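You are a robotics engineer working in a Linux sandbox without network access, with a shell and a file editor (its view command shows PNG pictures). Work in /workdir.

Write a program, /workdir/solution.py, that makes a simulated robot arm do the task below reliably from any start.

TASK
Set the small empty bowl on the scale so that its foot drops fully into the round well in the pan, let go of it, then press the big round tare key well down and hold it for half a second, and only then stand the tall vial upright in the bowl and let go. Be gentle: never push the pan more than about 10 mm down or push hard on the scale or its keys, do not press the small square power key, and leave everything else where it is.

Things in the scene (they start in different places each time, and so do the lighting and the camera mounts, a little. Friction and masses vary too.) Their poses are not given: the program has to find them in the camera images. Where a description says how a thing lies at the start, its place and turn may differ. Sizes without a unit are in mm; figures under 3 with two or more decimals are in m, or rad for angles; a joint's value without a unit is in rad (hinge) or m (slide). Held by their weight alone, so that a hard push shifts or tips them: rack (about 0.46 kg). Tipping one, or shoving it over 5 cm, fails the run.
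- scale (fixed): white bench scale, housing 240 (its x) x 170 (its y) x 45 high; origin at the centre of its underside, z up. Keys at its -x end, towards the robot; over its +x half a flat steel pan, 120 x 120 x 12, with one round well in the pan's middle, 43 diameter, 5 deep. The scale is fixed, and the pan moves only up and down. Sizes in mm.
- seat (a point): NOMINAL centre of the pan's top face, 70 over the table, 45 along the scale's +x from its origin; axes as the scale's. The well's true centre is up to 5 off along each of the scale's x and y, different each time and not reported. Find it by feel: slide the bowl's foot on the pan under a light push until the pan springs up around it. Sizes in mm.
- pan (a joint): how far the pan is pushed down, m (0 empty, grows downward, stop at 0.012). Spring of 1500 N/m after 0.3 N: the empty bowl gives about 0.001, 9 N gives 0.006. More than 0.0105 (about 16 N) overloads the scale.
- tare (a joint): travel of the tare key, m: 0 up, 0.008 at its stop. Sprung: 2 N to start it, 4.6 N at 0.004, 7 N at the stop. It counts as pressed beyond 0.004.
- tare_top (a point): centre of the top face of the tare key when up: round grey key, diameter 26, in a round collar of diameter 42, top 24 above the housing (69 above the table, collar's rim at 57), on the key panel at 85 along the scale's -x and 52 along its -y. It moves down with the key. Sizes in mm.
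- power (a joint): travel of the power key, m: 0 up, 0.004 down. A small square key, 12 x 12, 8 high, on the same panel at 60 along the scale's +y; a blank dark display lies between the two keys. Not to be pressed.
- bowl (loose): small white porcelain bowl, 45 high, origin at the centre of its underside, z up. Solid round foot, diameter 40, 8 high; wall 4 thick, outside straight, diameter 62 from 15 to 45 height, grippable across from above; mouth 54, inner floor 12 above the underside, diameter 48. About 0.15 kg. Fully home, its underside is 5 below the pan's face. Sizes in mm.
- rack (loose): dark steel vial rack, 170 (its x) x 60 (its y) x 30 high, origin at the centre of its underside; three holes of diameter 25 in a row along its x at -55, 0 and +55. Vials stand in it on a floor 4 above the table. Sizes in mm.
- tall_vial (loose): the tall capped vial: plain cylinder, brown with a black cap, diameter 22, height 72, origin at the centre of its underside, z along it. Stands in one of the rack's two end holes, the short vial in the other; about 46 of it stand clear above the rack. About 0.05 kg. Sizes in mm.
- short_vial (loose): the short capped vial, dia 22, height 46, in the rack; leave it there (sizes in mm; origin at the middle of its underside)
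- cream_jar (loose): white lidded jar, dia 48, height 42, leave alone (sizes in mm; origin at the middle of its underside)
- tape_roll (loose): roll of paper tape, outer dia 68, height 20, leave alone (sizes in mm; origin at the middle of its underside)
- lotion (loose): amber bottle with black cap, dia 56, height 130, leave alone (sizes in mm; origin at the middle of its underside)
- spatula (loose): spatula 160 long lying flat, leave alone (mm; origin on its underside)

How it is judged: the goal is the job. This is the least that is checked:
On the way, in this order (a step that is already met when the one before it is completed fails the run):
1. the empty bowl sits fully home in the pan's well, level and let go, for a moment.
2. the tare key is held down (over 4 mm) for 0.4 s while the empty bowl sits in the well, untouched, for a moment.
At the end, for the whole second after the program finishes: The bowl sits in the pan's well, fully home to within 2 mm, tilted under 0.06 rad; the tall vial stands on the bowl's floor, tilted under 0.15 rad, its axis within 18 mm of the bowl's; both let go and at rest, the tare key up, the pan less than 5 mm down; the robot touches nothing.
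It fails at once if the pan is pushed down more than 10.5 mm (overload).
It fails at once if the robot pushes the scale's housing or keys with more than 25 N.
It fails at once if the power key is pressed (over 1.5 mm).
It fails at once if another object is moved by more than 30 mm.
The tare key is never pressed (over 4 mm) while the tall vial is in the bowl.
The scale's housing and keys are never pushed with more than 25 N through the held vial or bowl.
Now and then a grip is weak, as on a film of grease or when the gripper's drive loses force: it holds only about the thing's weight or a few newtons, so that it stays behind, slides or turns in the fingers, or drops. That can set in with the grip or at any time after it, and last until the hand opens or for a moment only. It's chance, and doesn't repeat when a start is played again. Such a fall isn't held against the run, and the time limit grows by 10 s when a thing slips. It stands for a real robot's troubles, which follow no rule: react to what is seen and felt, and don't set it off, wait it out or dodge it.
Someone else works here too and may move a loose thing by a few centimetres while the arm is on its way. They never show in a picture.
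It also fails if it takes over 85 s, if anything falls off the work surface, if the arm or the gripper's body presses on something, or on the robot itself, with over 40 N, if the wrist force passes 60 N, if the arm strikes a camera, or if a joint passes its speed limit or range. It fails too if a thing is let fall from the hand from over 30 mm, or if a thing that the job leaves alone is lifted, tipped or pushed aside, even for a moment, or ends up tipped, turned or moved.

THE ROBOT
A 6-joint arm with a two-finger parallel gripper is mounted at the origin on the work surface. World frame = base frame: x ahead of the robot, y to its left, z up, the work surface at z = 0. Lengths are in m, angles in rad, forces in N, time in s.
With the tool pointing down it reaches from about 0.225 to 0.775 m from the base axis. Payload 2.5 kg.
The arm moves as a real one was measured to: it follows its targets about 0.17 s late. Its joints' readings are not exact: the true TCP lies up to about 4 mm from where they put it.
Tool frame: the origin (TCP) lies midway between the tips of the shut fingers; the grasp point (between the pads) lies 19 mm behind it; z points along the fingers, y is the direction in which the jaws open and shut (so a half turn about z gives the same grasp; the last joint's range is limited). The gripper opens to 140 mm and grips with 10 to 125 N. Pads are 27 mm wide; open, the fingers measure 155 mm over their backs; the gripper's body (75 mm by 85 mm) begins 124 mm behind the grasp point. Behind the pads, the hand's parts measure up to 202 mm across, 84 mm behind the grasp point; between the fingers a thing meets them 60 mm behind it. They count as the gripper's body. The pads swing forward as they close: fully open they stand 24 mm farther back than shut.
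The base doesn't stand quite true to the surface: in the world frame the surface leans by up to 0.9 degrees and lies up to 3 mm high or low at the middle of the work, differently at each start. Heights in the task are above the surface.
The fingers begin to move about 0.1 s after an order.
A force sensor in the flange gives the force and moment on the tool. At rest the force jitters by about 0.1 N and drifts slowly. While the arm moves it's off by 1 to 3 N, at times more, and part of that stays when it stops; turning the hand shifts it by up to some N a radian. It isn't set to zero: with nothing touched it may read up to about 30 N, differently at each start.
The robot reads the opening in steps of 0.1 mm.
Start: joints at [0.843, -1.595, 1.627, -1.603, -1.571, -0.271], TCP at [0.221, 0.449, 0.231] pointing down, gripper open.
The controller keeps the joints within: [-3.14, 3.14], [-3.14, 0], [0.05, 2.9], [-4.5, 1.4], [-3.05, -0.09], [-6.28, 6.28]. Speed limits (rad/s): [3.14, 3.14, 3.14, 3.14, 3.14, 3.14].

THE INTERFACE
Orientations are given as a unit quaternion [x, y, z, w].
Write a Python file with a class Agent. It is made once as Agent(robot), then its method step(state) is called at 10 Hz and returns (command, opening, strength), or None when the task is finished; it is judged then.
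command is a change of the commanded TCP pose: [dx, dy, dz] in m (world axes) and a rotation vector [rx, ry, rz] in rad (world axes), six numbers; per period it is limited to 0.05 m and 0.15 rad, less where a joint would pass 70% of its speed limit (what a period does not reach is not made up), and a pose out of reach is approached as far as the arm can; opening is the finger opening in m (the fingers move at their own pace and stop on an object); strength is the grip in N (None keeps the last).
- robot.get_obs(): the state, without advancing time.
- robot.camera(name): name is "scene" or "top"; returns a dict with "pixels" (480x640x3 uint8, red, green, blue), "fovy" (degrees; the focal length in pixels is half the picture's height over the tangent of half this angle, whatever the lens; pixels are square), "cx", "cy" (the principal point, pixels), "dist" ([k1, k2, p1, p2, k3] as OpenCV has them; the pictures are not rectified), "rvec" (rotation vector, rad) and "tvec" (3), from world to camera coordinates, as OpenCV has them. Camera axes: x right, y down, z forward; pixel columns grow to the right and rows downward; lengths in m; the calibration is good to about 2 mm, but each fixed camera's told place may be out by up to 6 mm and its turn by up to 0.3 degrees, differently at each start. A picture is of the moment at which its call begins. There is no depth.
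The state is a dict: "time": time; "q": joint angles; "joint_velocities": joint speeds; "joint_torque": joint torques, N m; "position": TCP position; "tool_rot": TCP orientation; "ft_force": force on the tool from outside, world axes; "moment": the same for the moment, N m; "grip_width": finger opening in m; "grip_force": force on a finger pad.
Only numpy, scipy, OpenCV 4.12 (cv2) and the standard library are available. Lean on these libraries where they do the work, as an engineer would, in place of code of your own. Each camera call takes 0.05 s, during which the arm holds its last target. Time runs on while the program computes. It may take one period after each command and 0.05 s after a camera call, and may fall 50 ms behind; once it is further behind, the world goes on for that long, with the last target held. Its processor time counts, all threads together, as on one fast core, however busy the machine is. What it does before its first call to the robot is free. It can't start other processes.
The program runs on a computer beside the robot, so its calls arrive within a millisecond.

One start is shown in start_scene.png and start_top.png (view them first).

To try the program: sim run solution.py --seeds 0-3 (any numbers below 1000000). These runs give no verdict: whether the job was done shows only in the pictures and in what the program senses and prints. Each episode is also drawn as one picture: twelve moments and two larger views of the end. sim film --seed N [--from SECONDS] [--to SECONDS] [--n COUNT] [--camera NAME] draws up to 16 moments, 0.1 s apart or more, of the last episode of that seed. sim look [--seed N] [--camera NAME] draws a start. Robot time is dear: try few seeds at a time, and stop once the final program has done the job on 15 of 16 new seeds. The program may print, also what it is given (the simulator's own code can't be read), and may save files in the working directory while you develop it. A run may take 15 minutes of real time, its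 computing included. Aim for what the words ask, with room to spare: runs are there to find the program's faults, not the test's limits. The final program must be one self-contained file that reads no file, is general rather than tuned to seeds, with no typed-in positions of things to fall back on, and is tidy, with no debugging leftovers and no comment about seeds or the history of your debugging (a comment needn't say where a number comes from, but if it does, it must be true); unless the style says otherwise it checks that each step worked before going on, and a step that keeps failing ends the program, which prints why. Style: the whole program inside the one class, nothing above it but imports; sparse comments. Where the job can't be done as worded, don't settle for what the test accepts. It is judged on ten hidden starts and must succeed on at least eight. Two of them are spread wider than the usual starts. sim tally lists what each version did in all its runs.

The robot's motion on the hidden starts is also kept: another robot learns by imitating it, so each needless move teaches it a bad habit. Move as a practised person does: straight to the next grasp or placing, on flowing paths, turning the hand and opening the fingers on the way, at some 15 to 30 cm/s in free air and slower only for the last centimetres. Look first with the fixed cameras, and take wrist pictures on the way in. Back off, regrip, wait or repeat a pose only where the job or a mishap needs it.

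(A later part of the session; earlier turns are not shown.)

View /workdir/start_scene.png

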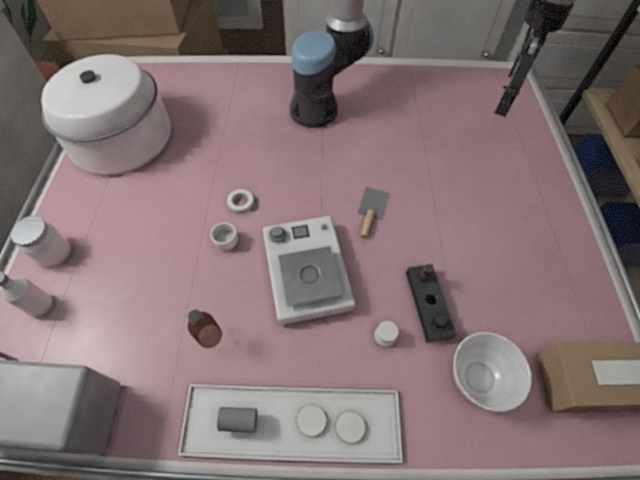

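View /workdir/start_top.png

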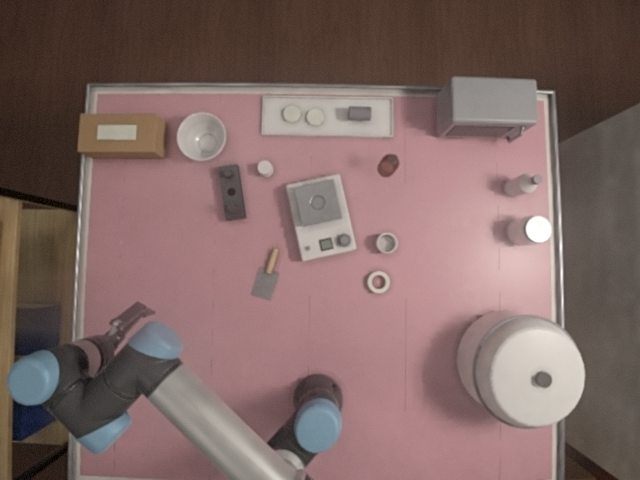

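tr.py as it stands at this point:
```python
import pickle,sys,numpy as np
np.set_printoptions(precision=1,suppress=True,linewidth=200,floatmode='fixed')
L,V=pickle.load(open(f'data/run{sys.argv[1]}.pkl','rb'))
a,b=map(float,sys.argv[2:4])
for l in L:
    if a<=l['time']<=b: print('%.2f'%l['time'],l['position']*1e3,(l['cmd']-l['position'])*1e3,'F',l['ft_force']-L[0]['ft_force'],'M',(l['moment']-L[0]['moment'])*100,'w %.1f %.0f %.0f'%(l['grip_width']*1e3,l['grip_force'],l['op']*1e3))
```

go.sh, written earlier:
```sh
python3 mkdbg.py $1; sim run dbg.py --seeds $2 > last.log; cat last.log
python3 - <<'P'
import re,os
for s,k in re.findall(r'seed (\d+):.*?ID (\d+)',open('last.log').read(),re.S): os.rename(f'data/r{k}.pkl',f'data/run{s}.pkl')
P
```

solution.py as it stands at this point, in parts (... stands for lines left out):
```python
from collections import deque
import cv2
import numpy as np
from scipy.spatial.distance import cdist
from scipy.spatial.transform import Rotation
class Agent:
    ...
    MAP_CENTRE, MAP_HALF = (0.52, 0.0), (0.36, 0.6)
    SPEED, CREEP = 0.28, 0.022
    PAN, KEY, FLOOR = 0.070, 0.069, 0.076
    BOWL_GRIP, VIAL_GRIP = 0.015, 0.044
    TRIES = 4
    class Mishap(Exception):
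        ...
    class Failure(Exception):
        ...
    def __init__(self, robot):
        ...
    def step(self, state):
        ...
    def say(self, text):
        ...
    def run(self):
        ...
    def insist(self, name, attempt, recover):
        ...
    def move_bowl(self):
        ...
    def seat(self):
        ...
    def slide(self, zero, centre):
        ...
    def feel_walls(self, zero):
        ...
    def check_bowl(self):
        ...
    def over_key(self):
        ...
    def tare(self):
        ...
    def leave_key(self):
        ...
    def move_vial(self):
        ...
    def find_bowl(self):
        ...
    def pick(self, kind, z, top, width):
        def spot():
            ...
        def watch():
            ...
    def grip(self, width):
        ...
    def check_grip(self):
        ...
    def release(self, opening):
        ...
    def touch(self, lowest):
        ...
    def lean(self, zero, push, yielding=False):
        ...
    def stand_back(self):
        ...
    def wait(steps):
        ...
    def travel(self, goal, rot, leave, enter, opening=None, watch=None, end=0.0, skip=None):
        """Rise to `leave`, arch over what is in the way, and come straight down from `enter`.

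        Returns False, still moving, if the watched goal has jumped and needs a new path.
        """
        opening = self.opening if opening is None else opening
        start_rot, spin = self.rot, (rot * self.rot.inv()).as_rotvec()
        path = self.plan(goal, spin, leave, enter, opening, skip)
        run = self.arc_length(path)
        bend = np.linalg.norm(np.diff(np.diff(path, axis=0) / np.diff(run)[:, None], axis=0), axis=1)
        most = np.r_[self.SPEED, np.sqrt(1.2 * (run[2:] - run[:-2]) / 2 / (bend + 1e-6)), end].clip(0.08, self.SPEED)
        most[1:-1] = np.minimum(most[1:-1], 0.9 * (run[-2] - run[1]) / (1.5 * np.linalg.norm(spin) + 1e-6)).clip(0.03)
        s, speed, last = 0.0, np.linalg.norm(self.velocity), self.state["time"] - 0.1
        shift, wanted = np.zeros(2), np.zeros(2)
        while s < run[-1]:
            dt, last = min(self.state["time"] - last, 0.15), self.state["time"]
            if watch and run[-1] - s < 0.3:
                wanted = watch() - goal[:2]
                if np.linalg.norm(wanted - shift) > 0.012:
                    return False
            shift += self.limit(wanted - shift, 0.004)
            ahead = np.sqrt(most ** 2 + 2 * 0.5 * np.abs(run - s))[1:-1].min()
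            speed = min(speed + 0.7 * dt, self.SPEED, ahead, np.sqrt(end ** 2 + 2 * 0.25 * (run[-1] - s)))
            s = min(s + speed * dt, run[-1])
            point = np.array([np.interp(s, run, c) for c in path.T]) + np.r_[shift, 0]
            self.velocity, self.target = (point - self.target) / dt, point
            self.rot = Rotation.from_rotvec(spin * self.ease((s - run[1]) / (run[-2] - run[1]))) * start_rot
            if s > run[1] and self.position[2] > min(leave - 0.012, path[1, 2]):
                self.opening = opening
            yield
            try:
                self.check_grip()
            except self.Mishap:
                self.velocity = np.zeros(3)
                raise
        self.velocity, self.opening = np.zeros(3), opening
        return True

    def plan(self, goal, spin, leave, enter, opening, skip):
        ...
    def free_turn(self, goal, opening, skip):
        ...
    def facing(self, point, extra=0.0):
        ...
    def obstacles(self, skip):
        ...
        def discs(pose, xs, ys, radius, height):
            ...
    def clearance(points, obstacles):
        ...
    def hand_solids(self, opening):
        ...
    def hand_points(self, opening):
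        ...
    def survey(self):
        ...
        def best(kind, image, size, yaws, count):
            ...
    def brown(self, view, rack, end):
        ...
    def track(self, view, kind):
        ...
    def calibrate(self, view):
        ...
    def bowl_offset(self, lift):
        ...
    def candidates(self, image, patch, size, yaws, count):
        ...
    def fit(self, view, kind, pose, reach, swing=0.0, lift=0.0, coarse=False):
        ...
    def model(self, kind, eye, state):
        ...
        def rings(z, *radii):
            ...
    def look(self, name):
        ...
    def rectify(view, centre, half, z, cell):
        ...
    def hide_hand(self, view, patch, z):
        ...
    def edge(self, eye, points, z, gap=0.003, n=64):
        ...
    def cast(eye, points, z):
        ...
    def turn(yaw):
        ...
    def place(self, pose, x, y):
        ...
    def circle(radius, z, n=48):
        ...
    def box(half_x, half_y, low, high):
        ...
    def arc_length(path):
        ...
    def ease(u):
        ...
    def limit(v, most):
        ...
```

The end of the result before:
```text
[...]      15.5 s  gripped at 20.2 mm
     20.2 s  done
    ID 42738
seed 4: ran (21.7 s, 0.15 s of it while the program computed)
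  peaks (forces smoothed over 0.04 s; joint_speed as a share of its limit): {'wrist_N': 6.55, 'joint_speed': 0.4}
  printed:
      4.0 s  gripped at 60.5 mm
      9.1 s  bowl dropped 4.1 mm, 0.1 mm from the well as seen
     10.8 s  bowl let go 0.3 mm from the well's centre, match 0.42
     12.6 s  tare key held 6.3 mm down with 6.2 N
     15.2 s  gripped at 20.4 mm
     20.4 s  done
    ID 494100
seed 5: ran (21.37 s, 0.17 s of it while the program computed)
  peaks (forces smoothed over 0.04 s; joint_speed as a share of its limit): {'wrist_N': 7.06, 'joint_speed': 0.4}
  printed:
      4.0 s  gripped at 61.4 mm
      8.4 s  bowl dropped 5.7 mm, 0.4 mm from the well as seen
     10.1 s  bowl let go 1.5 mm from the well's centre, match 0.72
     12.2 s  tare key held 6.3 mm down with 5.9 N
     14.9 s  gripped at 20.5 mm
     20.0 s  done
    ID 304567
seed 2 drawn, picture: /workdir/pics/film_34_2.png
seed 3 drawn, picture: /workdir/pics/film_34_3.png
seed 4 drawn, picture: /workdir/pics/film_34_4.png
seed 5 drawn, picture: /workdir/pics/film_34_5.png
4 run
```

```bash
cd /workdir; python3 tr.py 4 3.0 10.9 | cut -c1-130; python3 tr.py 3 1.9 4.6 | cut -c1-130;  python3 tr.py 3 6.9 9.3 | cut -c1-130; python3 tr.py 3 14.6 20 | cut -c1-130
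```

View /workdir/pics/film_34_3.png

```text
3.05 [529.9 382.9  87.7] [  9.6  -2.1 -41.6] F [ 1.3  4.0 -0.1] M [  9.3 -10.0   1.5] w 90.0 0 90
3.20 [537.3 381.4  70.4] [  2.1  -0.5 -43.1] F [2.9 3.8 1.2] M [  8.7 -12.5   3.1] w 90.0 0 90
3.35 [539.2 381.0  50.8] [  0.2  -0.1 -35.2] F [2.7 5.3 1.6] M [11.1 -9.6  2.1] w 90.0 0 90
3.45 [539.6 381.0  36.6] [ -0.1  -0.1 -21.6] F [3.2 3.6 0.5] M [10.8 -8.4  2.9] w 90.0 0 90
3.55 [539.4 380.8  23.9] [ 0.1  0.0 -8.9] F [ 1.6  4.2 -0.9] M [11.4 -7.3  4.1] w 90.0 0 90
3.65 [539.3 380.8  17.8] [ 0.1  0.1 -2.8] F [ 2.1  4.9 -0.9] M [12.9 -9.2  3.7] w 90.0 0 90
3.75 [539.4 380.8  15.8] [ 0.1  0.0 -0.8] F [1.8 4.6 0.7] M [11.3 -6.7  1.7] w 90.0 0 0
3.85 [539.4 380.8  15.2] [ 0.0  0.0 -0.2] F [1.5 4.7 0.7] M [11.6 -6.5  3.4] w 90.0 0 0
3.95 [539.5 380.8  15.1] [ 0.0  0.0 -0.1] F [1.5 4.8 0.3] M [11.3 -7.7  2.3] w 67.7 0 0
4.05 [539.7 381.0  15.4] [-0.2 -0.1  6.6] F [2.1 4.4 3.9] M [11.4 -2.7  2.7] w 60.5 31 0
4.15 [539.4 380.8  15.7] [ 0.0 -0.1 20.3] F [ 1.4  4.1 -2.0] M [11.4 -5.2  1.8] w 60.5 31 0
4.25 [539.2 380.7  19.7] [ 1.3 -4.2 36.7] F [ 2.0  3.9 -3.1] M [ 9.5 -9.1  3.8] w 60.5 31 0
4.35 [539.3 380.3  30.0] [  4.5 -18.4  48.2] F [ 1.1  4.4 -3.4] M [15.3 -4.2  3.2] w 60.5 31 0
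4.45 [540.2 377.3  46.4] [  8.5 -36.8  49.0] F [ 0.9  4.9 -2.6] M [29.0 -2.5  2.8] w 60.5 31 0
4.55 [542.8 367.4  66.0] [ 11.5 -51.3  42.1] F [ 1.3  6.5 -2.4] M [31.7 -3.5  1.9] w 60.5 31 0
4.65 [547.0 350.5  84.5] [ 13.2 -59.9  33.4] F [ 2.6  5.3 -1.1] M [22.8 -5.1  1.8] w 60.5 31 0
4.75 [552.0 328.9  99.5] [ 14.1 -64.5  26.0] F [ 2.0  3.8 -0.2] M [16.1 -3.7  3.5] w 60.5 31 0
4.85 [557.6 304.6 111.2] [ 14.6 -66.9  20.2] F [2.0 5.0 0.5] M [14.7 -5.8  1.3] w 60.5 31 0
4.95 [563.5 279.1 120.3] [ 15.0 -68.3  15.8] F [ 0.1  4.8 -1.2] M [12.5 -5.8  0.3] w 60.5 31 0
5.05 [569.5 252.8 127.3] [ 15.2 -69.1  12.2] F [ 1.3  5.5 -2.0] M [12.5 -5.0  0.3] w 60.5 31 0
5.15 [575.6 226.1 132.8] [ 15.3 -69.6   9.1] F [ 0.8  6.0 -1.2] M [12.4 -6.7  0.0] w 60.5 31 0
5.25 [581.8 199.2 137.0] [ 15.4 -69.9   6.3] F [ 1.5  3.9 -1.7] M [10.4 -1.0  0.2] w 60.5 31 0
5.35 [588.0 172.1 140.0] [ 15.4 -70.2   3.6] F [-0.8  3.1 -2.0] M [ 9.8 -4.0  0.6] w 60.5 31 0
5.45 [594.2 145.0 142.0] [ 15.0 -68.3   1.0] F [-0.1  2.8 -2.6] M [ 8.1 -5.7  0.6] w 60.5 31 0
5.55 [600.4 117.9 143.0] [ 14.0 -63.9  -1.4] F [ 0.1  3.6 -1.5] M [ 6.8 -3.6 -0.6] w 60.5 31 0
5.65 [606.3  91.9 142.9] [ 12.6 -57.9  -3.7] F [ 0.6  3.1 -1.3] M [ 2.5 -4.5 -1.5] w 60.5 31 0
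5.75 [611.7  68.0 141.9] [ 11.3 -51.2  -5.9] F [ 0.6  3.2 -0.8] M [ 5.7 -2.6 -1.4] w 60.5 31 0
5.85 [616.5  46.6 140.1] [  9.7 -44.1  -8.3] F [-0.5  2.4 -1.2] M [ 0.9 -4.6  0.6] w 60.5 31 0
5.95 [620.7  27.8 137.4] [  8.0 -36.0 -11.5] F [-0.2  1.9 -1.7] M [-0.0 -2.8 -1.0] w 60.5 31 0
6.05 [624.3  11.9 133.7] [  5.1 -23.2 -16.5] F [ 1.2  2.8 -1.5] M [ 0.8 -6.9 -0.5] w 60.5 31 0
6.15 [627.0  -0.4 128.5] [  2.3 -10.9 -18.1] F [ 0.8  2.0 -1.8] M [-5.9 -7.1 -1.9] w 60.5 31 0
6.25 [628.5  -7.4 121.4] [  0.9  -3.9 -12.4] F [ 0.2  2.3 -0.3] M [-3.1 -5.0  0.0] w 60.5 31 0
6.35 [629.0 -10.1 114.7] [ 0.4 -1.2 -7.9] F [-0.6  1.4 -1.4] M [ 0.0 -4.3  0.2] w 60.5 31 0
6.45 [629.2 -10.9 110.7] [ 0.2 -0.4 -6.1] F [ 0.3  2.8 -1.4] M [ 5.9 -2.2 -0.6] w 60.5 31 0
6.55 [629.2 -11.2 108.1] [ 0.9  2.9 -5.7] F [ 0.4  2.5 -0.8] M [ 7.2 -2.8  0.1] w 60.5 31 0
6.70 [629.3 -11.0 105.1] [ 0.8  2.7 -4.9] F [ 0.7  1.6 -1.0] M [ 2.0 -4.5  0.6] w 60.5 31 0
6.80 [629.7  -9.6 103.3] [ 0.4  1.3 -5.3] F [ 0.4  3.0 -0.7] M [ 8.1 -3.1  0.9] w 60.5 31 0
6.90 [629.9  -8.7 101.3] [ 0.2  0.4 -5.5] F [ 1.3  2.6 -0.9] M [ 7.8 -5.0 -1.0] w 60.5 31 0
7.00 [630.0  -8.4  99.1] [ 0.1  0.1 -5.5] F [ 0.6  1.9 -1.1] M [ 5.8 -3.5  0.0] w 60.5 31 0
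7.10 [630.0  -8.3  96.9] [ 0.1  0.0 -5.5] F [ 0.1  2.1 -0.5] M [ 7.8 -3.5  0.0] w 60.5 31 0
7.20 [630.0  -8.3  94.7] [ 0.1 -0.0 -5.5] F [ 0.8  2.4 -0.8] M [ 6.5 -4.7  0.7] w 60.5 31 0
7.30 [630.0  -8.3  92.5] [ 0.1 -0.0 -5.5] F [ 1.5  2.7 -0.5] M [ 8.4 -5.2  0.2] w 60.5 31 0
7.40 [630.0  -8.3  90.3] [ 0.1 -0.0 -5.5] F [ 0.8  3.0 -0.7] M [ 8.5 -3.9 -0.6] w 60.5 31 0
7.50 [630.0  -8.3  88.1] [ 0.1 -0.0 -5.5] F [-0.1  2.8 -1.2] M [ 7.5 -1.7  0.7] w 60.5 31 0
7.60 [630.0  -8.3  85.9] [ 0.1 -0.0 -5.5] F [ 0.4  3.0 -1.2] M [ 7.3 -2.1 -1.5] w 60.5 31 0
7.70 [630.1  -8.3  83.9] [ 0.0 -0.0 -1.3] F [-0.0  2.9  1.7] M [16.5 20.5 -0.2] w 60.5 31 0
7.80 [630.2  -8.3  82.2] [-0.0 -0.0 -0.2] F [0.3 3.2 3.4] M [18.4 24.8  0.2] w 60.5 31 0
7.90 [630.2  -8.3  82.3] [ 0.7  0.4 -0.3] F [0.4 3.5 3.2] M [18.9 33.1 -0.3] w 60.5 31 0
8.05 [630.3  -8.3  82.3] [ 1.4  0.8 -0.3] F [0.3 3.1 3.1] M [11.8 35.2  0.6] w 60.5 31 0
8.15 [630.7  -8.1  82.3] [ 1.8  1.1 -0.3] F [-0.4  2.6  3.3] M [ 0.3 34.4  1.1] w 60.5 31 0
8.25 [631.4  -7.7  82.3] [ 1.9  1.2 -0.3] F [0.1 2.9 3.5] M [-3.1 35.7  0.9] w 60.5 31 0
8.35 [632.2  -7.3  82.3] [ 1.9  1.2 -0.3] F [-0.5  2.9  3.2] M [-1.8 33.0 -0.5] w 60.5 31 0
8.45 [633.0  -6.9  82.3] [ 1.9  1.2 -0.3] F [-0.4  3.0  3.1] M [-3.7 28.4 -0.5] w 60.5 31 0
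8.55 [633.7  -6.5  82.3] [ 1.9  1.2 -0.3] F [-0.4  2.5  2.8] M [-8.4 34.7 -0.5] w 60.5 31 0
8.65 [634.4  -6.0  82.1] [ 0.6  0.4 -4.4] F [ 0.6  2.4 -1.6] M [ 7.5 -3.6  0.2] w 60.5 31 0
8.75 [635.0  -5.6  81.5] [-0.0 -0.1 -4.2] F [ 0.3  2.6 -1.4] M [ 7.2 -5.8  0.7] w 60.5 31 0
8.85 [635.1  -5.5  79.5] [-0.1 -0.1 -1.2] F [-0.2  2.4  0.9] M [12.5  0.0 -0.1] w 60.5 31 0
8.95 [635.1  -5.6  78.3] [-0.1 -0.0  0.3] F [-0.0  2.3  3.1] M [15.0  9.0  1.3] w 60.5 31 0
9.05 [635.1  -5.6  78.3] [-0.1 -0.0  0.3] F [-0.7  2.5  3.0] M [15.4 11.2  0.6] w 60.5 31 80
9.15 [635.1  -5.6  78.6] [-0.1  0.0  0.0] F [-0.0  2.7  2.5] M [13.9  7.9  1.3] w 60.5 31 80
9.25 [635.0  -5.6  78.6] [-0.0  0.0  7.0] F [0.3 2.3 0.9] M [ 4.9 -3.6 -1.1] w 79.4 0 80
9.35 [634.9  -5.6  79.1] [ 0.1 -0.0 20.5] F [-0.2  2.4  0.4] M [ 6.5 -2.3 -0.3] w 80.0 0 80
9.45 [634.8  -5.6  83.4] [ 0.2 -0.0 35.1] F [ 0.7  2.3 -0.4] M [ 6.3 -4.1 -0.2] w 80.0 0 80
9.55 [634.9  -5.6  93.7] [-3.4 -0.7 36.9] F [ 1.2  2.8 -0.4] M [ 7.7 -4.4  0.2] w 80.0 0 80
9.65 [634.9  -5.7 108.7] [-14.0  -2.7  26.3] F [1.3 2.4 0.6] M [ 10.2 -10.4   0.1] w 80.0 0 80
9.75 [632.5  -6.3 122.2] [-27.3  -5.2  14.1] F [1.4 2.9 1.2] M [ 10.6 -15.3   1.6] w 80.0 0 0
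9.85 [625.1  -7.7 130.4] [-39.8  -7.7   4.3] F [1.0 2.2 0.5] M [  9.2 -14.0  -0.4] w 80.0 0 0
9.95 [612.4 -10.3 134.2] [-50.4  -9.7  -3.9] F [ 1.2  1.8 -0.0] M [ 10.7 -16.0   2.3] w 57.6 0 0
10.05 [595.2 -13.8 134.7] [-53.3 -10.2 -10.3] F [-0.7  3.1 -0.1] M [ 10.7 -13.1   0.0] w 32.7 0 0
10.15 [574.6 -18.0 132.2] [-49.8  -9.4 -14.8] F [-0.2  2.5  0.7] M [ 5.1 -3.0  0.3] w 7.7 0 0
10.25 [554.2 -22.0 127.5] [-43.0  -8.1 -17.9] F [0.6 3.4 0.2] M [5.0 1.7 0.7] w 0.0 0 0
10.35 [535.8 -25.6 121.3] [-34.4  -6.4 -20.5] F [ 0.4  3.1 -1.0] M [ 7.3  2.0 -1.1] w 0.0 0 0
10.45 [520.4 -28.6 114.0] [-23.7  -4.4 -22.4] F [-0.1  3.2  0.0] M [ 8.0  2.4 -1.0] w 0.0 0 0
10.55 [508.7 -30.8 105.7] [-12.2  -2.2 -21.7] F [-0.2  2.7  0.3] M [ 4.5  4.0 -1.0] w 0.0 0 0
10.65 [501.4 -32.2  96.9] [ -4.9  -0.8 -15.9] F [-0.4  1.9 -0.2] M [ 4.5  3.5 -0.6] w 0.0 0 0
10.75 [498.1 -32.7  89.0] [ -1.6  -0.3 -10.2] F [-0.3  2.3 -0.9] M [ 6.1  2.7 -1.2] w 0.0 0 0
10.90 [496.8 -32.9  82.6] [-0.3 -0.0 -6.0] F [-0.4  3.4  0.7] M [10.1 -3.0 -0.2] w 0.0 0 0
1.97 [352.2  92.2 178.4] [ 23.0 -66.3 -16.5] F [ 0.8 -1.0 -0.7] M [-0.9 -0.3 -1.4] w 90.0 0 90
2.07 [361.6  66.6 172.1] [ 23.0 -66.2 -17.2] F [-1.3 -0.7  0.0] M [-0.1 -1.8 -0.0] w 90.0 0 90
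2.17 [370.9  41.1 165.7] [ 22.9 -66.0 -17.9] F [-1.0  0.0 -0.5] M [-0.4  0.5 -0.2] w 90.0 0 90
2.32 [382.4   8.3 157.0] [ 14.0 -40.5 -11.2] F [ 0.5 -0.4 -0.9] M [ 6.5  2.6 -0.2] w 90.0 0 90
2.52 [392.5 -20.8 148.8] [ 10.1 -27.7  -7.5] F [-0.4 -0.9 -0.4] M [-3.0 -2.5 -0.6] w 90.0 0 90
2.67 [396.1 -30.8 146.2] [ 15.5 -42.0 -11.7] F [-0.5  1.0 -2.1] M [11.6  5.1  1.1] w 90.0 0 90
2.82 [401.8 -45.7 142.1] [ 21.9 -60.0 -18.0] F [-0.2  0.7 -0.2] M [19.1  7.5  1.9] w 90.0 0 90
2.97 [410.4 -68.2 135.8] [ 26.9 -73.9 -26.7] F [ 0.0  0.7 -1.3] M [21.9  8.2 -0.5] w 90.0 0 90
3.12 [421.9 -98.7 126.2] [ 25.5 -71.1 -36.6] F [-1.6  1.3  0.2] M [20.1  7.7  0.3] w 90.0 0 90
3.27 [ 434.7 -133.0  112.3] [ 15.8 -45.2 -49.7] F [-0.0 -0.0  0.1] M [7.1 2.7 0.2] w 90.0 0 90
3.42 [ 445.0 -161.4   93.5] [  5.6 -16.8 -54.0] F [-0.0 -1.3  1.1] M [-11.6  -4.5  -0.0] w 90.0 0 90
3.57 [ 449.5 -174.7   68.7] [  1.0  -3.6 -45.8] F [-0.6 -1.0  1.0] M [-8.4 -4.8  1.3] w 90.0 0 90
3.72 [ 450.4 -177.7   45.4] [  0.1  -0.5 -30.4] F [ 0.2 -1.1  0.2] M [-3.5 -1.1  0.0] w 90.0 0 90
3.82 [ 450.6 -178.2   31.8] [ -0.1  -0.1 -16.8] F [ 1.2 -0.7 -0.1] M [-2.1 -0.9  0.1] w 90.0 0 90
3.92 [ 450.4 -178.1   21.5] [ 0.1 -0.1 -6.5] F [ 0.6 -0.3 -1.0] M [ 0.0 -1.1  0.6] w 90.0 0 90
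4.02 [ 450.4 -178.2   17.1] [ 0.1 -0.1 -2.1] F [ 1.0 -0.8 -0.8] M [ 1.0 -1.2 -1.8] w 90.0 0 0
4.12 [ 450.5 -178.2   15.6] [ 0.1 -0.0 -0.6] F [-0.1 -1.1  0.0] M [-1.4 -2.1  0.4] w 90.0 0 0
4.22 [ 450.5 -178.2   15.2] [ 0.0 -0.0 -0.2] F [ 0.2 -0.9 -0.3] M [-0.2 -2.2  0.4] w 67.7 0 0
4.32 [ 450.8 -178.4   15.4] [-0.3  0.2  6.6] F [-0.1 -0.8  4.9] M [12.6 15.1 -0.7] w 59.1 31 0
4.42 [ 450.5 -178.2   15.7] [ 0.1  0.0 20.3] F [-0.3 -0.7 -2.8] M [ 2.2  0.2 -0.4] w 59.1 31 0
4.52 [ 450.3 -178.0   19.8] [ 2.1  1.4 37.0] F [-0.4 -0.6 -3.9] M [ 1.0 -1.9  0.3] w 59.1 31 0
6.97 [611.8 -44.4  92.5] [ 0.1 -0.0 -5.5] F [ 0.0 -0.8 -2.0] M [-0.8 -2.4  0.3] w 59.1 31 0
7.07 [611.8 -44.4  90.3] [ 0.1 -0.0 -5.5] F [-0.0 -1.9 -1.4] M [-1.3 -2.8  0.4] w 59.1 31 0
7.17 [611.9 -44.4  88.1] [ 0.1 -0.0 -2.0] F [-0.1 -1.5 -0.3] M [ 6.2  9.3 -0.5] w 59.1 31 0
7.27 [611.9 -44.4  86.4] [ 0.0 -0.0 -0.6] F [ 0.2 -1.0  1.8] M [12.1 17.9 -0.8] w 59.1 31 0
7.37 [612.0 -44.4  86.1] [ 0.8  0.2 -0.3] F [-0.3 -0.9  2.2] M [11.8 27.1 -1.8] w 59.1 31 0
7.52 [612.1 -44.4  86.1] [ 1.6  0.5 -0.3] F [-0.4 -1.4  1.9] M [ 4.6 32.4  1.7] w 59.1 31 0
7.62 [612.6 -44.3  86.1] [ 2.0  0.7 -0.2] F [-0.5 -1.7  2.4] M [-6.5 30.3 -0.3] w 59.1 31 0
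7.72 [613.3 -44.2  86.0] [ 2.1  0.7 -0.2] F [-0.7 -1.9  2.3] M [-8.4 29.6 -0.1] w 59.1 31 0
7.82 [614.1 -43.9  86.0] [ 2.1  0.8 -0.2] F [-0.4 -1.6  2.4] M [-9.8 30.6  1.0] w 59.1 31 0
7.92 [615.0 -43.7  86.0] [ 2.1  0.8 -0.2] F [-0.8 -1.8  2.0] M [-13.7  31.4   0.6] w 59.1 31 0
8.02 [615.8 -43.4  86.0] [ 2.1  0.8 -0.2] F [-0.9 -1.6  2.4] M [-16.0  30.0   1.1] w 59.1 31 0
8.12 [616.7 -43.2  86.0] [ 2.1  0.8 -0.2] F [-0.9 -2.2  2.3] M [-17.3  32.3  -1.0] w 59.1 31 0
8.22 [617.6 -42.9  86.0] [ 2.1  0.8 -0.2] F [-1.1 -1.8  1.6] M [-17.7  28.9  -0.4] w 59.1 31 0
8.32 [618.4 -42.7  86.1] [ 1.0  1.3 -0.3] F [-1.2 -2.2  1.9] M [-17.4  28.0  -1.2] w 59.1 31 0
8.42 [619.2 -42.4  86.1] [-0.4  1.7 -0.3] F [-0.8 -2.4  1.6] M [-22.6  19.4  -2.5] w 59.1 31 0
8.52 [619.5 -41.9  86.1] [-1.5  1.5 -0.3] F [ 0.0 -2.2  1.7] M [-33.7  -1.0  -0.3] w 59.1 31 0
8.62 [619.2 -41.3  86.1] [-2.2  0.8 -0.4] F [ 0.1 -1.6  1.2] M [-26.8 -20.8  -0.6] w 59.1 31 0
8.72 [618.6 -40.8  86.1] [-2.4 -0.0 -0.4] F [ 0.2 -1.3  1.5] M [-15.5 -27.9   1.0] w 59.1 31 0
8.82 [617.6 -40.7  85.9] [-0.7 -0.1 -4.7] F [ 0.6 -1.2 -3.2] M [ 0.5 -5.5  0.3] w 59.1 31 0
8.92 [616.8 -40.7  85.2] [ 0.2 -0.1 -4.1] F [ 0.0 -1.1 -2.2] M [ 0.0 -1.7 -0.6] w 59.1 31 0
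9.02 [616.8 -40.7  83.1] [ 0.2 -0.0 -1.5] F [ 0.6 -1.1 -0.5] M [7.3 5.2 0.6] w 59.1 31 0
9.12 [616.8 -40.7  81.9] [ 0.1 -0.0 -0.3] F [-0.0 -1.0  0.9] M [12.5 23.9  0.8] w 59.1 31 80
9.22 [616.9 -40.7  81.7] [ 0.0 -0.0 -0.1] F [-0.9 -0.7  1.4] M [11.1 24.1  1.2] w 59.1 31 80
14.62 [407.9 170.2 105.2] [ -3.6   9.8 -41.0] F [ 0.1 -1.5 -0.0] M [15.0  5.4  0.3] w 50.1 0 50
14.77 [405.2 178.2  89.0] [ -0.9   1.7 -39.5] F [-0.7 -1.5  0.2] M [ 3.7 -0.6  0.3] w 50.1 0 50
14.92 [404.6 179.7  69.4] [ -0.3   0.3 -24.5] F [-0.6 -2.6 -0.8] M [-1.5 -0.8  0.4] w 50.1 0 50
15.02 [404.4 179.9  57.6] [ -0.2   0.1 -12.7] F [-0.9 -2.6 -1.4] M [0.6 0.9 1.6] w 50.1 0 50
15.12 [404.2 179.9  49.6] [ 0.1  0.0 -4.7] F [ 0.9 -2.0 -0.7] M [-1.9 -1.4 -0.3] w 50.1 0 50
15.22 [404.2 179.9  46.4] [ 0.1  0.0 -1.5] F [ 0.0 -1.9  0.0] M [-2.8 -0.4  1.6] w 50.1 0 0
15.32 [404.2 179.9  45.3] [ 0.0  0.0 -0.4] F [-0.0 -1.4 -0.2] M [-3.0 -0.0  0.8] w 50.1 0 0
15.42 [404.3 180.0  45.0] [ 0.0  0.0 -0.1] F [ 0.4 -1.6  0.1] M [-1.4 -1.4 -0.2] w 27.6 0 0
15.52 [404.4 180.0  45.1] [-0.1 -0.0  6.8] F [-0.4 -1.9  3.4] M [-5.7 29.5  1.0] w 20.2 30 0
15.62 [404.2 179.9  45.5] [ 0.1  0.0 20.4] F [ 0.5 -1.2 -1.1] M [-0.3 -1.2  1.2] w 20.2 30 0
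15.72 [404.0 179.9  49.8] [ 0.2  0.0 37.1] F [ 1.1 -2.1 -3.0] M [-2.8 -2.0  0.0] w 20.2 30 0
15.82 [404.1 179.9  60.1] [ 3.7 -3.6 54.1] F [-0.6 -2.0 -2.9] M [-0.5 -0.0  0.0] w 20.2 30 0
15.92 [404.7 179.6  77.1] [ 13.2 -13.9  60.8] F [-0.3 -1.5 -3.2] M [ 4.6  3.5 -0.3] w 20.2 30 0
16.02 [407.7 177.1  99.9] [ 24.8 -26.5  56.5] F [-1.7 -2.0 -2.8] M [12.5 12.1  0.1] w 20.2 30 0
16.12 [415.0 169.9 123.6] [ 34.2 -36.8  46.7] F [-2.3 -0.6 -1.8] M [10.4  9.5  0.9] w 20.2 30 0
16.22 [426.7 158.0 144.2] [ 40.6 -43.6  36.5] F [ 0.3 -1.1  0.1] M [6.8 6.6 0.1] w 20.2 30 0
16.32 [441.5 142.6 160.8] [ 44.4 -47.6  27.7] F [-0.3 -1.6 -0.9] M [3.2 3.5 1.4] w 20.2 30 0
16.42 [458.2 125.1 173.6] [ 46.6 -49.9  20.6] F [-2.7 -1.7 -0.1] M [0.4 0.7 0.5] w 20.2 30 0
16.52 [476.1 106.4 183.2] [ 47.9 -51.2  14.7] F [-1.1 -1.5 -1.5] M [0.8 1.3 1.3] w 20.2 30 0
16.62 [494.7  87.0 190.3] [ 48.7 -52.0   9.6] F [-0.4 -0.8 -0.0] M [0.5 0.4 1.5] w 20.2 30 0
16.72 [513.7  67.2 195.3] [ 49.1 -52.3   4.9] F [ 0.3 -2.2 -0.0] M [-0.4 -0.9  1.6] w 20.2 30 0
16.82 [532.8  47.2 198.4] [ 47.4 -50.5   0.2] F [ 0.0 -0.8 -1.3] M [ 1.5 -2.4  0.8] w 20.2 30 0
16.92 [552.0  27.2 199.7] [ 43.8 -46.7  -4.4] F [-0.5  0.6 -1.0] M [-1.8 -3.0 -0.6] w 20.2 30 0
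17.02 [570.1   8.2 199.2] [ 39.0 -41.5  -9.5] F [ 0.8 -1.1 -0.3] M [-5.0 -6.3  1.3] w 20.2 30 0
17.12 [586.5  -9.1 196.8] [ 31.1 -33.2 -17.2] F [ 1.0 -1.0 -0.6] M [-4.5 -6.8  1.1] w 20.2 30 0
17.22 [600.7 -24.1 192.1] [ 17.3 -18.5 -22.9] F [ 1.1 -1.3  0.0] M [ -9.1 -10.1   2.2] w 20.2 30 0
17.32 [611.0 -35.2 184.2] [  7.0  -7.5 -27.9] F [ 0.9 -2.4 -1.5] M [-15.3 -15.8   0.1] w 20.2 30 0
17.42 [615.7 -40.3 174.3] [  2.3  -2.4 -28.1] F [ 0.4 -2.2 -0.8] M [-8.0 -9.2  0.7] w 20.2 30 0
17.52 [617.4 -42.0 163.1] [  0.6  -0.7 -24.1] F [ 0.6 -0.9 -2.2] M [-3.7 -5.5 -0.1] w 20.2 30 0
17.62 [617.8 -42.5 152.4] [  0.2  -0.2 -15.6] F [ 0.2 -0.8 -0.8] M [-2.0 -3.5  2.7] w 20.2 30 0
17.72 [617.8 -42.6 144.1] [ 0.2 -0.1 -9.4] F [ 0.6 -0.8 -0.9] M [-1.0 -3.1  0.5] w 20.2 30 0
17.82 [617.9 -42.6 139.2] [ 0.1 -0.0 -6.7] F [ 0.5 -0.8 -1.0] M [-0.5 -3.6  0.7] w 20.2 30 0
17.92 [617.9 -42.6 136.2] [ 0.1 -0.0 -6.0] F [ 0.5 -0.7 -0.9] M [ 0.1 -2.1  0.6] w 20.2 30 0
18.02 [617.9 -42.6 133.8] [ 0.0 -0.0 -5.7] F [-0.0 -1.7 -0.7] M [-1.9 -3.1 -0.8] w 20.2 30 0
18.12 [618.0 -42.6 131.5] [ 0.0 -0.0 -5.6] F [-0.0 -1.8 -0.5] M [-2.3 -3.2  0.2] w 20.2 30 0
18.22 [618.0 -42.6 129.3] [ 0.0 -0.0 -5.6] F [ 1.3 -2.3 -0.4] M [-0.1 -3.0  0.5] w 20.2 30 0
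18.32 [618.0 -42.6 127.1] [ 0.0 -0.0 -5.6] F [ 1.2 -1.3 -0.4] M [-1.2 -4.4  1.4] w 20.2 30 0
18.42 [618.0 -42.6 124.8] [ 0.0 -0.0 -5.6] F [ 0.3 -1.9 -0.8] M [-1.8 -1.3  0.9] w 20.2 30 0
18.52 [618.0 -42.6 122.6] [ 0.0 -0.0 -5.6] F [ 0.9 -2.2 -0.6] M [-1.7 -1.7  0.5] w 20.2 30 0
18.62 [618.0 -42.6 120.5] [ 0.0 -0.0 -5.6] F [ 1.0 -0.7 -1.0] M [-0.7 -3.7  1.2] w 20.2 30 0
18.72 [618.0 -42.6 118.4] [-0.0 -0.0  0.0] F [-0.6 -0.6  2.0] M [10.1 22.0  0.3] w 20.2 30 48
18.82 [618.0 -42.7 116.8] [-0.0 -0.0  1.6] F [-0.2 -0.8  2.7] M [12.5 26.4  0.6] w 20.2 30 48
18.92 [618.0 -42.6 117.3] [ 0.0 -0.0  8.1] F [ 0.4 -1.0  0.1] M [-2.5 -2.1 -0.1] w 42.6 0 48
19.02 [617.9 -42.6 118.5] [ 0.1 -0.0 20.9] F [ 0.1 -0.8 -1.3] M [-0.1 -1.5  1.6] w 48.0 0 48
19.12 [617.8 -42.6 123.1] [ 0.2 -0.0 37.2] F [-0.3 -1.1 -1.8] M [ 1.1  1.3 -0.4] w 48.0 0 48
19.22 [617.9 -42.6 133.6] [-3.9  0.3 50.5] F [-0.4 -1.3 -1.8] M [-1.2 -0.8 -0.0] w 48.0 0 48
19.32 [617.8 -42.7 150.4] [-16.8   1.2  50.8] F [ 1.3 -2.0 -2.3] M [-2.5 -6.6 -0.5] w 48.0 0 48
19.42 [615.1 -42.6 171.0] [-30.6   2.2  39.1] F [ 1.2 -2.2 -0.5] M [ -2.0 -14.1   1.5] w 48.0 0 48
19.52 [606.4 -42.0 189.8] [-37.8   2.8  23.7] F [ 1.5 -1.7 -0.3] M [ -1.5 -10.0   0.6] w 48.0 0 48
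19.62 [592.9 -41.1 202.8] [-37.8   2.8  10.1] F [ 1.1 -1.5  0.0] M [-1.8 -3.5 -0.6] w 48.0 0 48
19.72 [577.9 -40.0 209.8] [-32.9   2.4  -0.2] F [ 0.6 -1.1  0.1] M [-0.8  0.4  0.5] w 48.0 0 48
19.82 [563.8 -39.0 212.0] [-24.5   1.8  -7.7] F [ 1.3 -1.9  0.2] M [0.4 4.1 0.1] w 48.0 0 48
19.92 [552.2 -38.2 210.7] [-14.0   1.0 -10.7] F [-1.0 -1.2  0.1] M [-0.2  7.3  0.3] w 48.0 0 48
```

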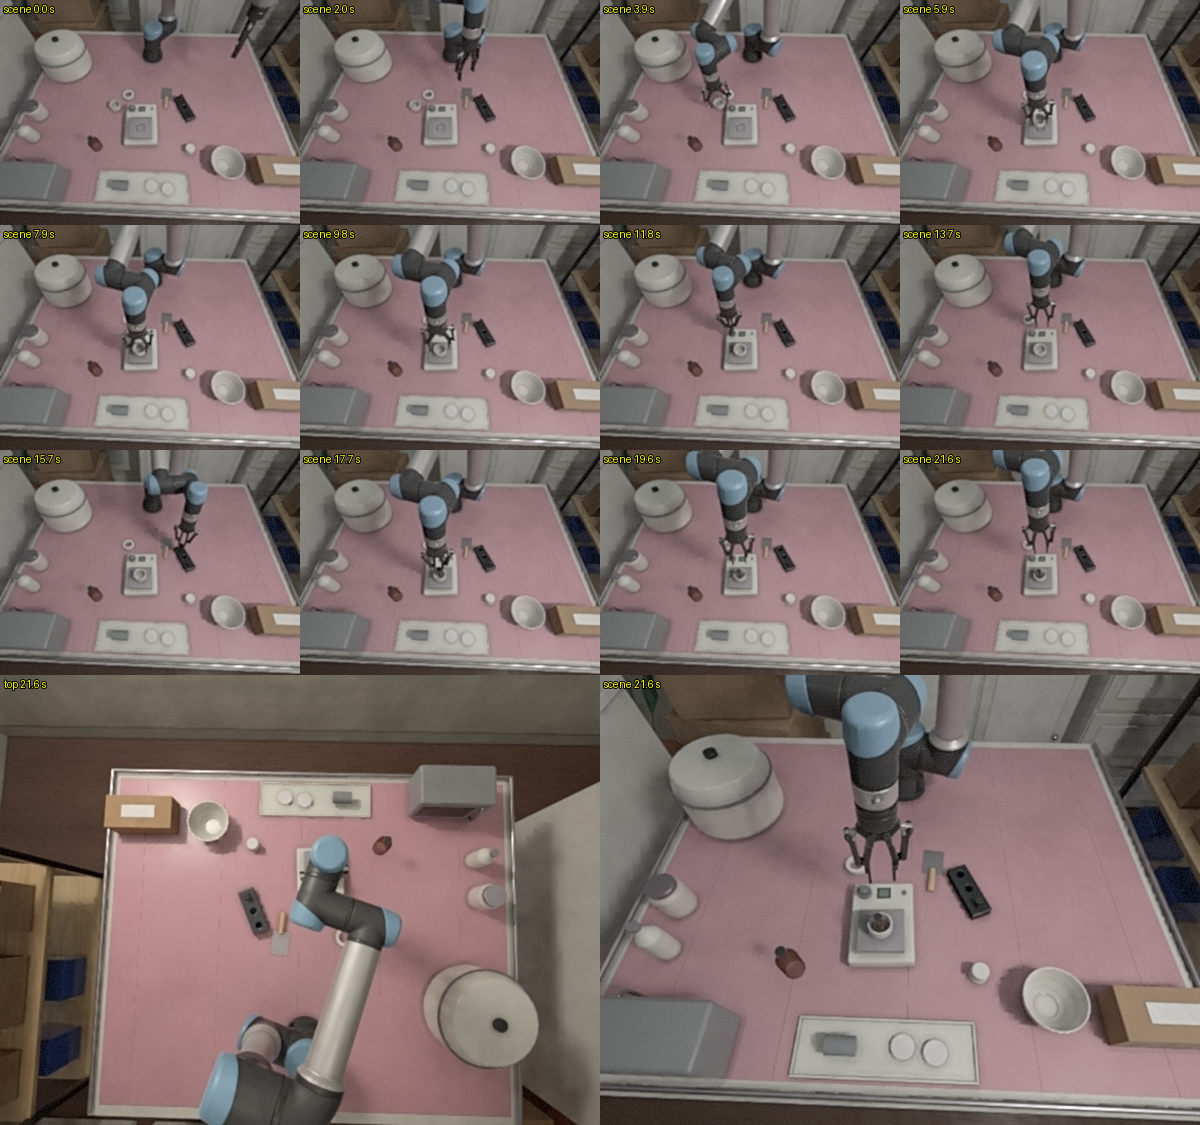

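```bash
cd /workdir; python3 - <<'E'
s=open('solution.py').read()
s=s.replace('''        most = np.r_[self.SPEED''','''        bend[np.minimum(np.diff(run)[1:], np.diff(run)[:-1]) < 2e-4] = 0
        most = np.r_[self.SPEED''')
s=s.replace("if watch and run[-1] - s < 0.3:","if watch and s > 0 and run[-1] - s < 0.3:")
open('solution.py','w').write(s)
E
sh go.sh solution.py 6-13 | grep -v -e drawn -e ID
```

```text
seed 6: ran (23.74 s, 0.14 s of it while the program computed)
  peaks (forces smoothed over 0.04 s; joint_speed as a share of its limit): {'wrist_N': 6.35, 'joint_speed': 0.4}
  printed:
      4.0 s  gripped at 60.4 mm
     11.3 s  bowl dropped 4.9 mm, 4.4 mm from the well as seen
     13.0 s  bowl let go 0.2 mm from the well's centre, match 0.46
     14.8 s  tare key held 6.3 mm down with 5.8 N
     17.5 s  gripped at 20.2 mm
     22.4 s  done
seed 7: ran (22.75 s, 0.15 s of it while the program computed)
  peaks (forces smoothed over 0.04 s; joint_speed as a share of its limit): {'wrist_N': 7.31, 'joint_speed': 0.43}
  printed:
      3.9 s  gripped at 61.7 mm
      9.7 s  bowl dropped 4.6 mm, 3.2 mm from the well as seen
     11.4 s  bowl let go 0.6 mm from the well's centre, match 0.55
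     13.3 s  tare key held 6.3 mm down with 6.0 N
     16.4 s  gripped at 20.1 mm
     21.4 s  done
seed 8: ran (20.57 s, 0.17 s of it while the program computed)
  peaks (forces smoothed over 0.04 s; joint_speed as a share of its limit): {'wrist_N': 6.49, 'joint_speed': 0.44}; upsets: ['bowl was moved 16 mm at 2.9 s']
  printed:
      3.0 s  the bowl has moved by 16 mm, match 0.46
      4.3 s  gripped at 60.5 mm
      8.4 s  bowl dropped 5.2 mm, 1.3 mm from the well as seen
     10.1 s  bowl let go 1.0 mm from the well's centre, match 0.39
     12.1 s  tare key held 6.3 mm down with 5.5 N
     14.7 s  gripped at 20.2 mm
     19.2 s  done
seed 9: ran (23.76 s, 0.16 s of it while the program computed)
  peaks (forces smoothed over 0.04 s; joint_speed as a share of its limit): {'wrist_N': 6.57, 'joint_speed': 0.36}; upsets: ['bowl was moved 22 mm at 2.8 s']
  printed:
      3.0 s  the bowl has moved by 22 mm, match 0.49
      4.3 s  gripped at 61.5 mm
     10.3 s  bowl dropped 4.9 mm, 3.5 mm from the well as seen
     12.0 s  bowl let go 2.0 mm from the well's centre, match 0.58
     14.1 s  tare key held 6.3 mm down with 5.4 N
     17.1 s  gripped at 20.2 mm
     22.4 s  done
seed 10: ran (20.67 s, 0.17 s of it while the program computed)
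  peaks (forces smoothed over 0.04 s; joint_speed as a share of its limit): {'wrist_N': 6.73, 'joint_speed': 0.43}
  printed:
      4.0 s  gripped at 60.5 mm
      8.7 s  bowl dropped 4.2 mm, 1.6 mm from the well as seen
     10.4 s  bowl let go 1.0 mm from the well's centre, match 0.65
     12.4 s  tare key held 6.4 mm down with 6.0 N
     14.8 s  gripped at 20.1 mm
     19.3 s  done
seed 11: ran (21.89 s, 0.14 s of it while the program computed)
  peaks (forces smoothed over 0.04 s; joint_speed as a share of its limit): {'wrist_N': 6.47, 'joint_speed': 0.42}
  printed:
      3.9 s  gripped at 60.3 mm
      9.0 s  bowl dropped 4.6 mm, 1.0 mm from the well as seen
     10.7 s  bowl let go 1.8 mm from the well's centre, match 0.23
     12.9 s  tare key held 6.3 mm down with 6.2 N
     15.4 s  gripped at 20.2 mm
     20.5 s  done
seed 12: ran (21.32 s, 0.12 s of it while the program computed)
  peaks (forces smoothed over 0.04 s; joint_speed as a share of its limit): {'wrist_N': 7.74, 'joint_speed': 0.44}
  printed:
      4.0 s  gripped at 60.8 mm
      9.2 s  bowl dropped 4.6 mm, 0.2 mm from the well as seen
     10.9 s  bowl let go 2.1 mm from the well's centre, match 0.46
     12.8 s  tare key held 6.3 mm down with 5.8 N
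     15.2 s  gripped at 20.2 mm
     20.0 s  done
seed 13: ran (11.93 s, 0.18 s of it while the program computed)
  peaks (forces smoothed over 0.04 s; joint_speed as a share of its limit): {'wrist_N': 7.07, 'joint_speed': 0.37}; upsets: ['bowl was moved 32 mm at 1.5 s']
  printed:
      1.6 s  the bowl has moved by 32 mm, match 0.54
      3.6 s  gripped at 61.6 mm
      7.0 s  seating the bowl: the pan does not push back as it should
     10.6 s  giving up: lost
8 run
```

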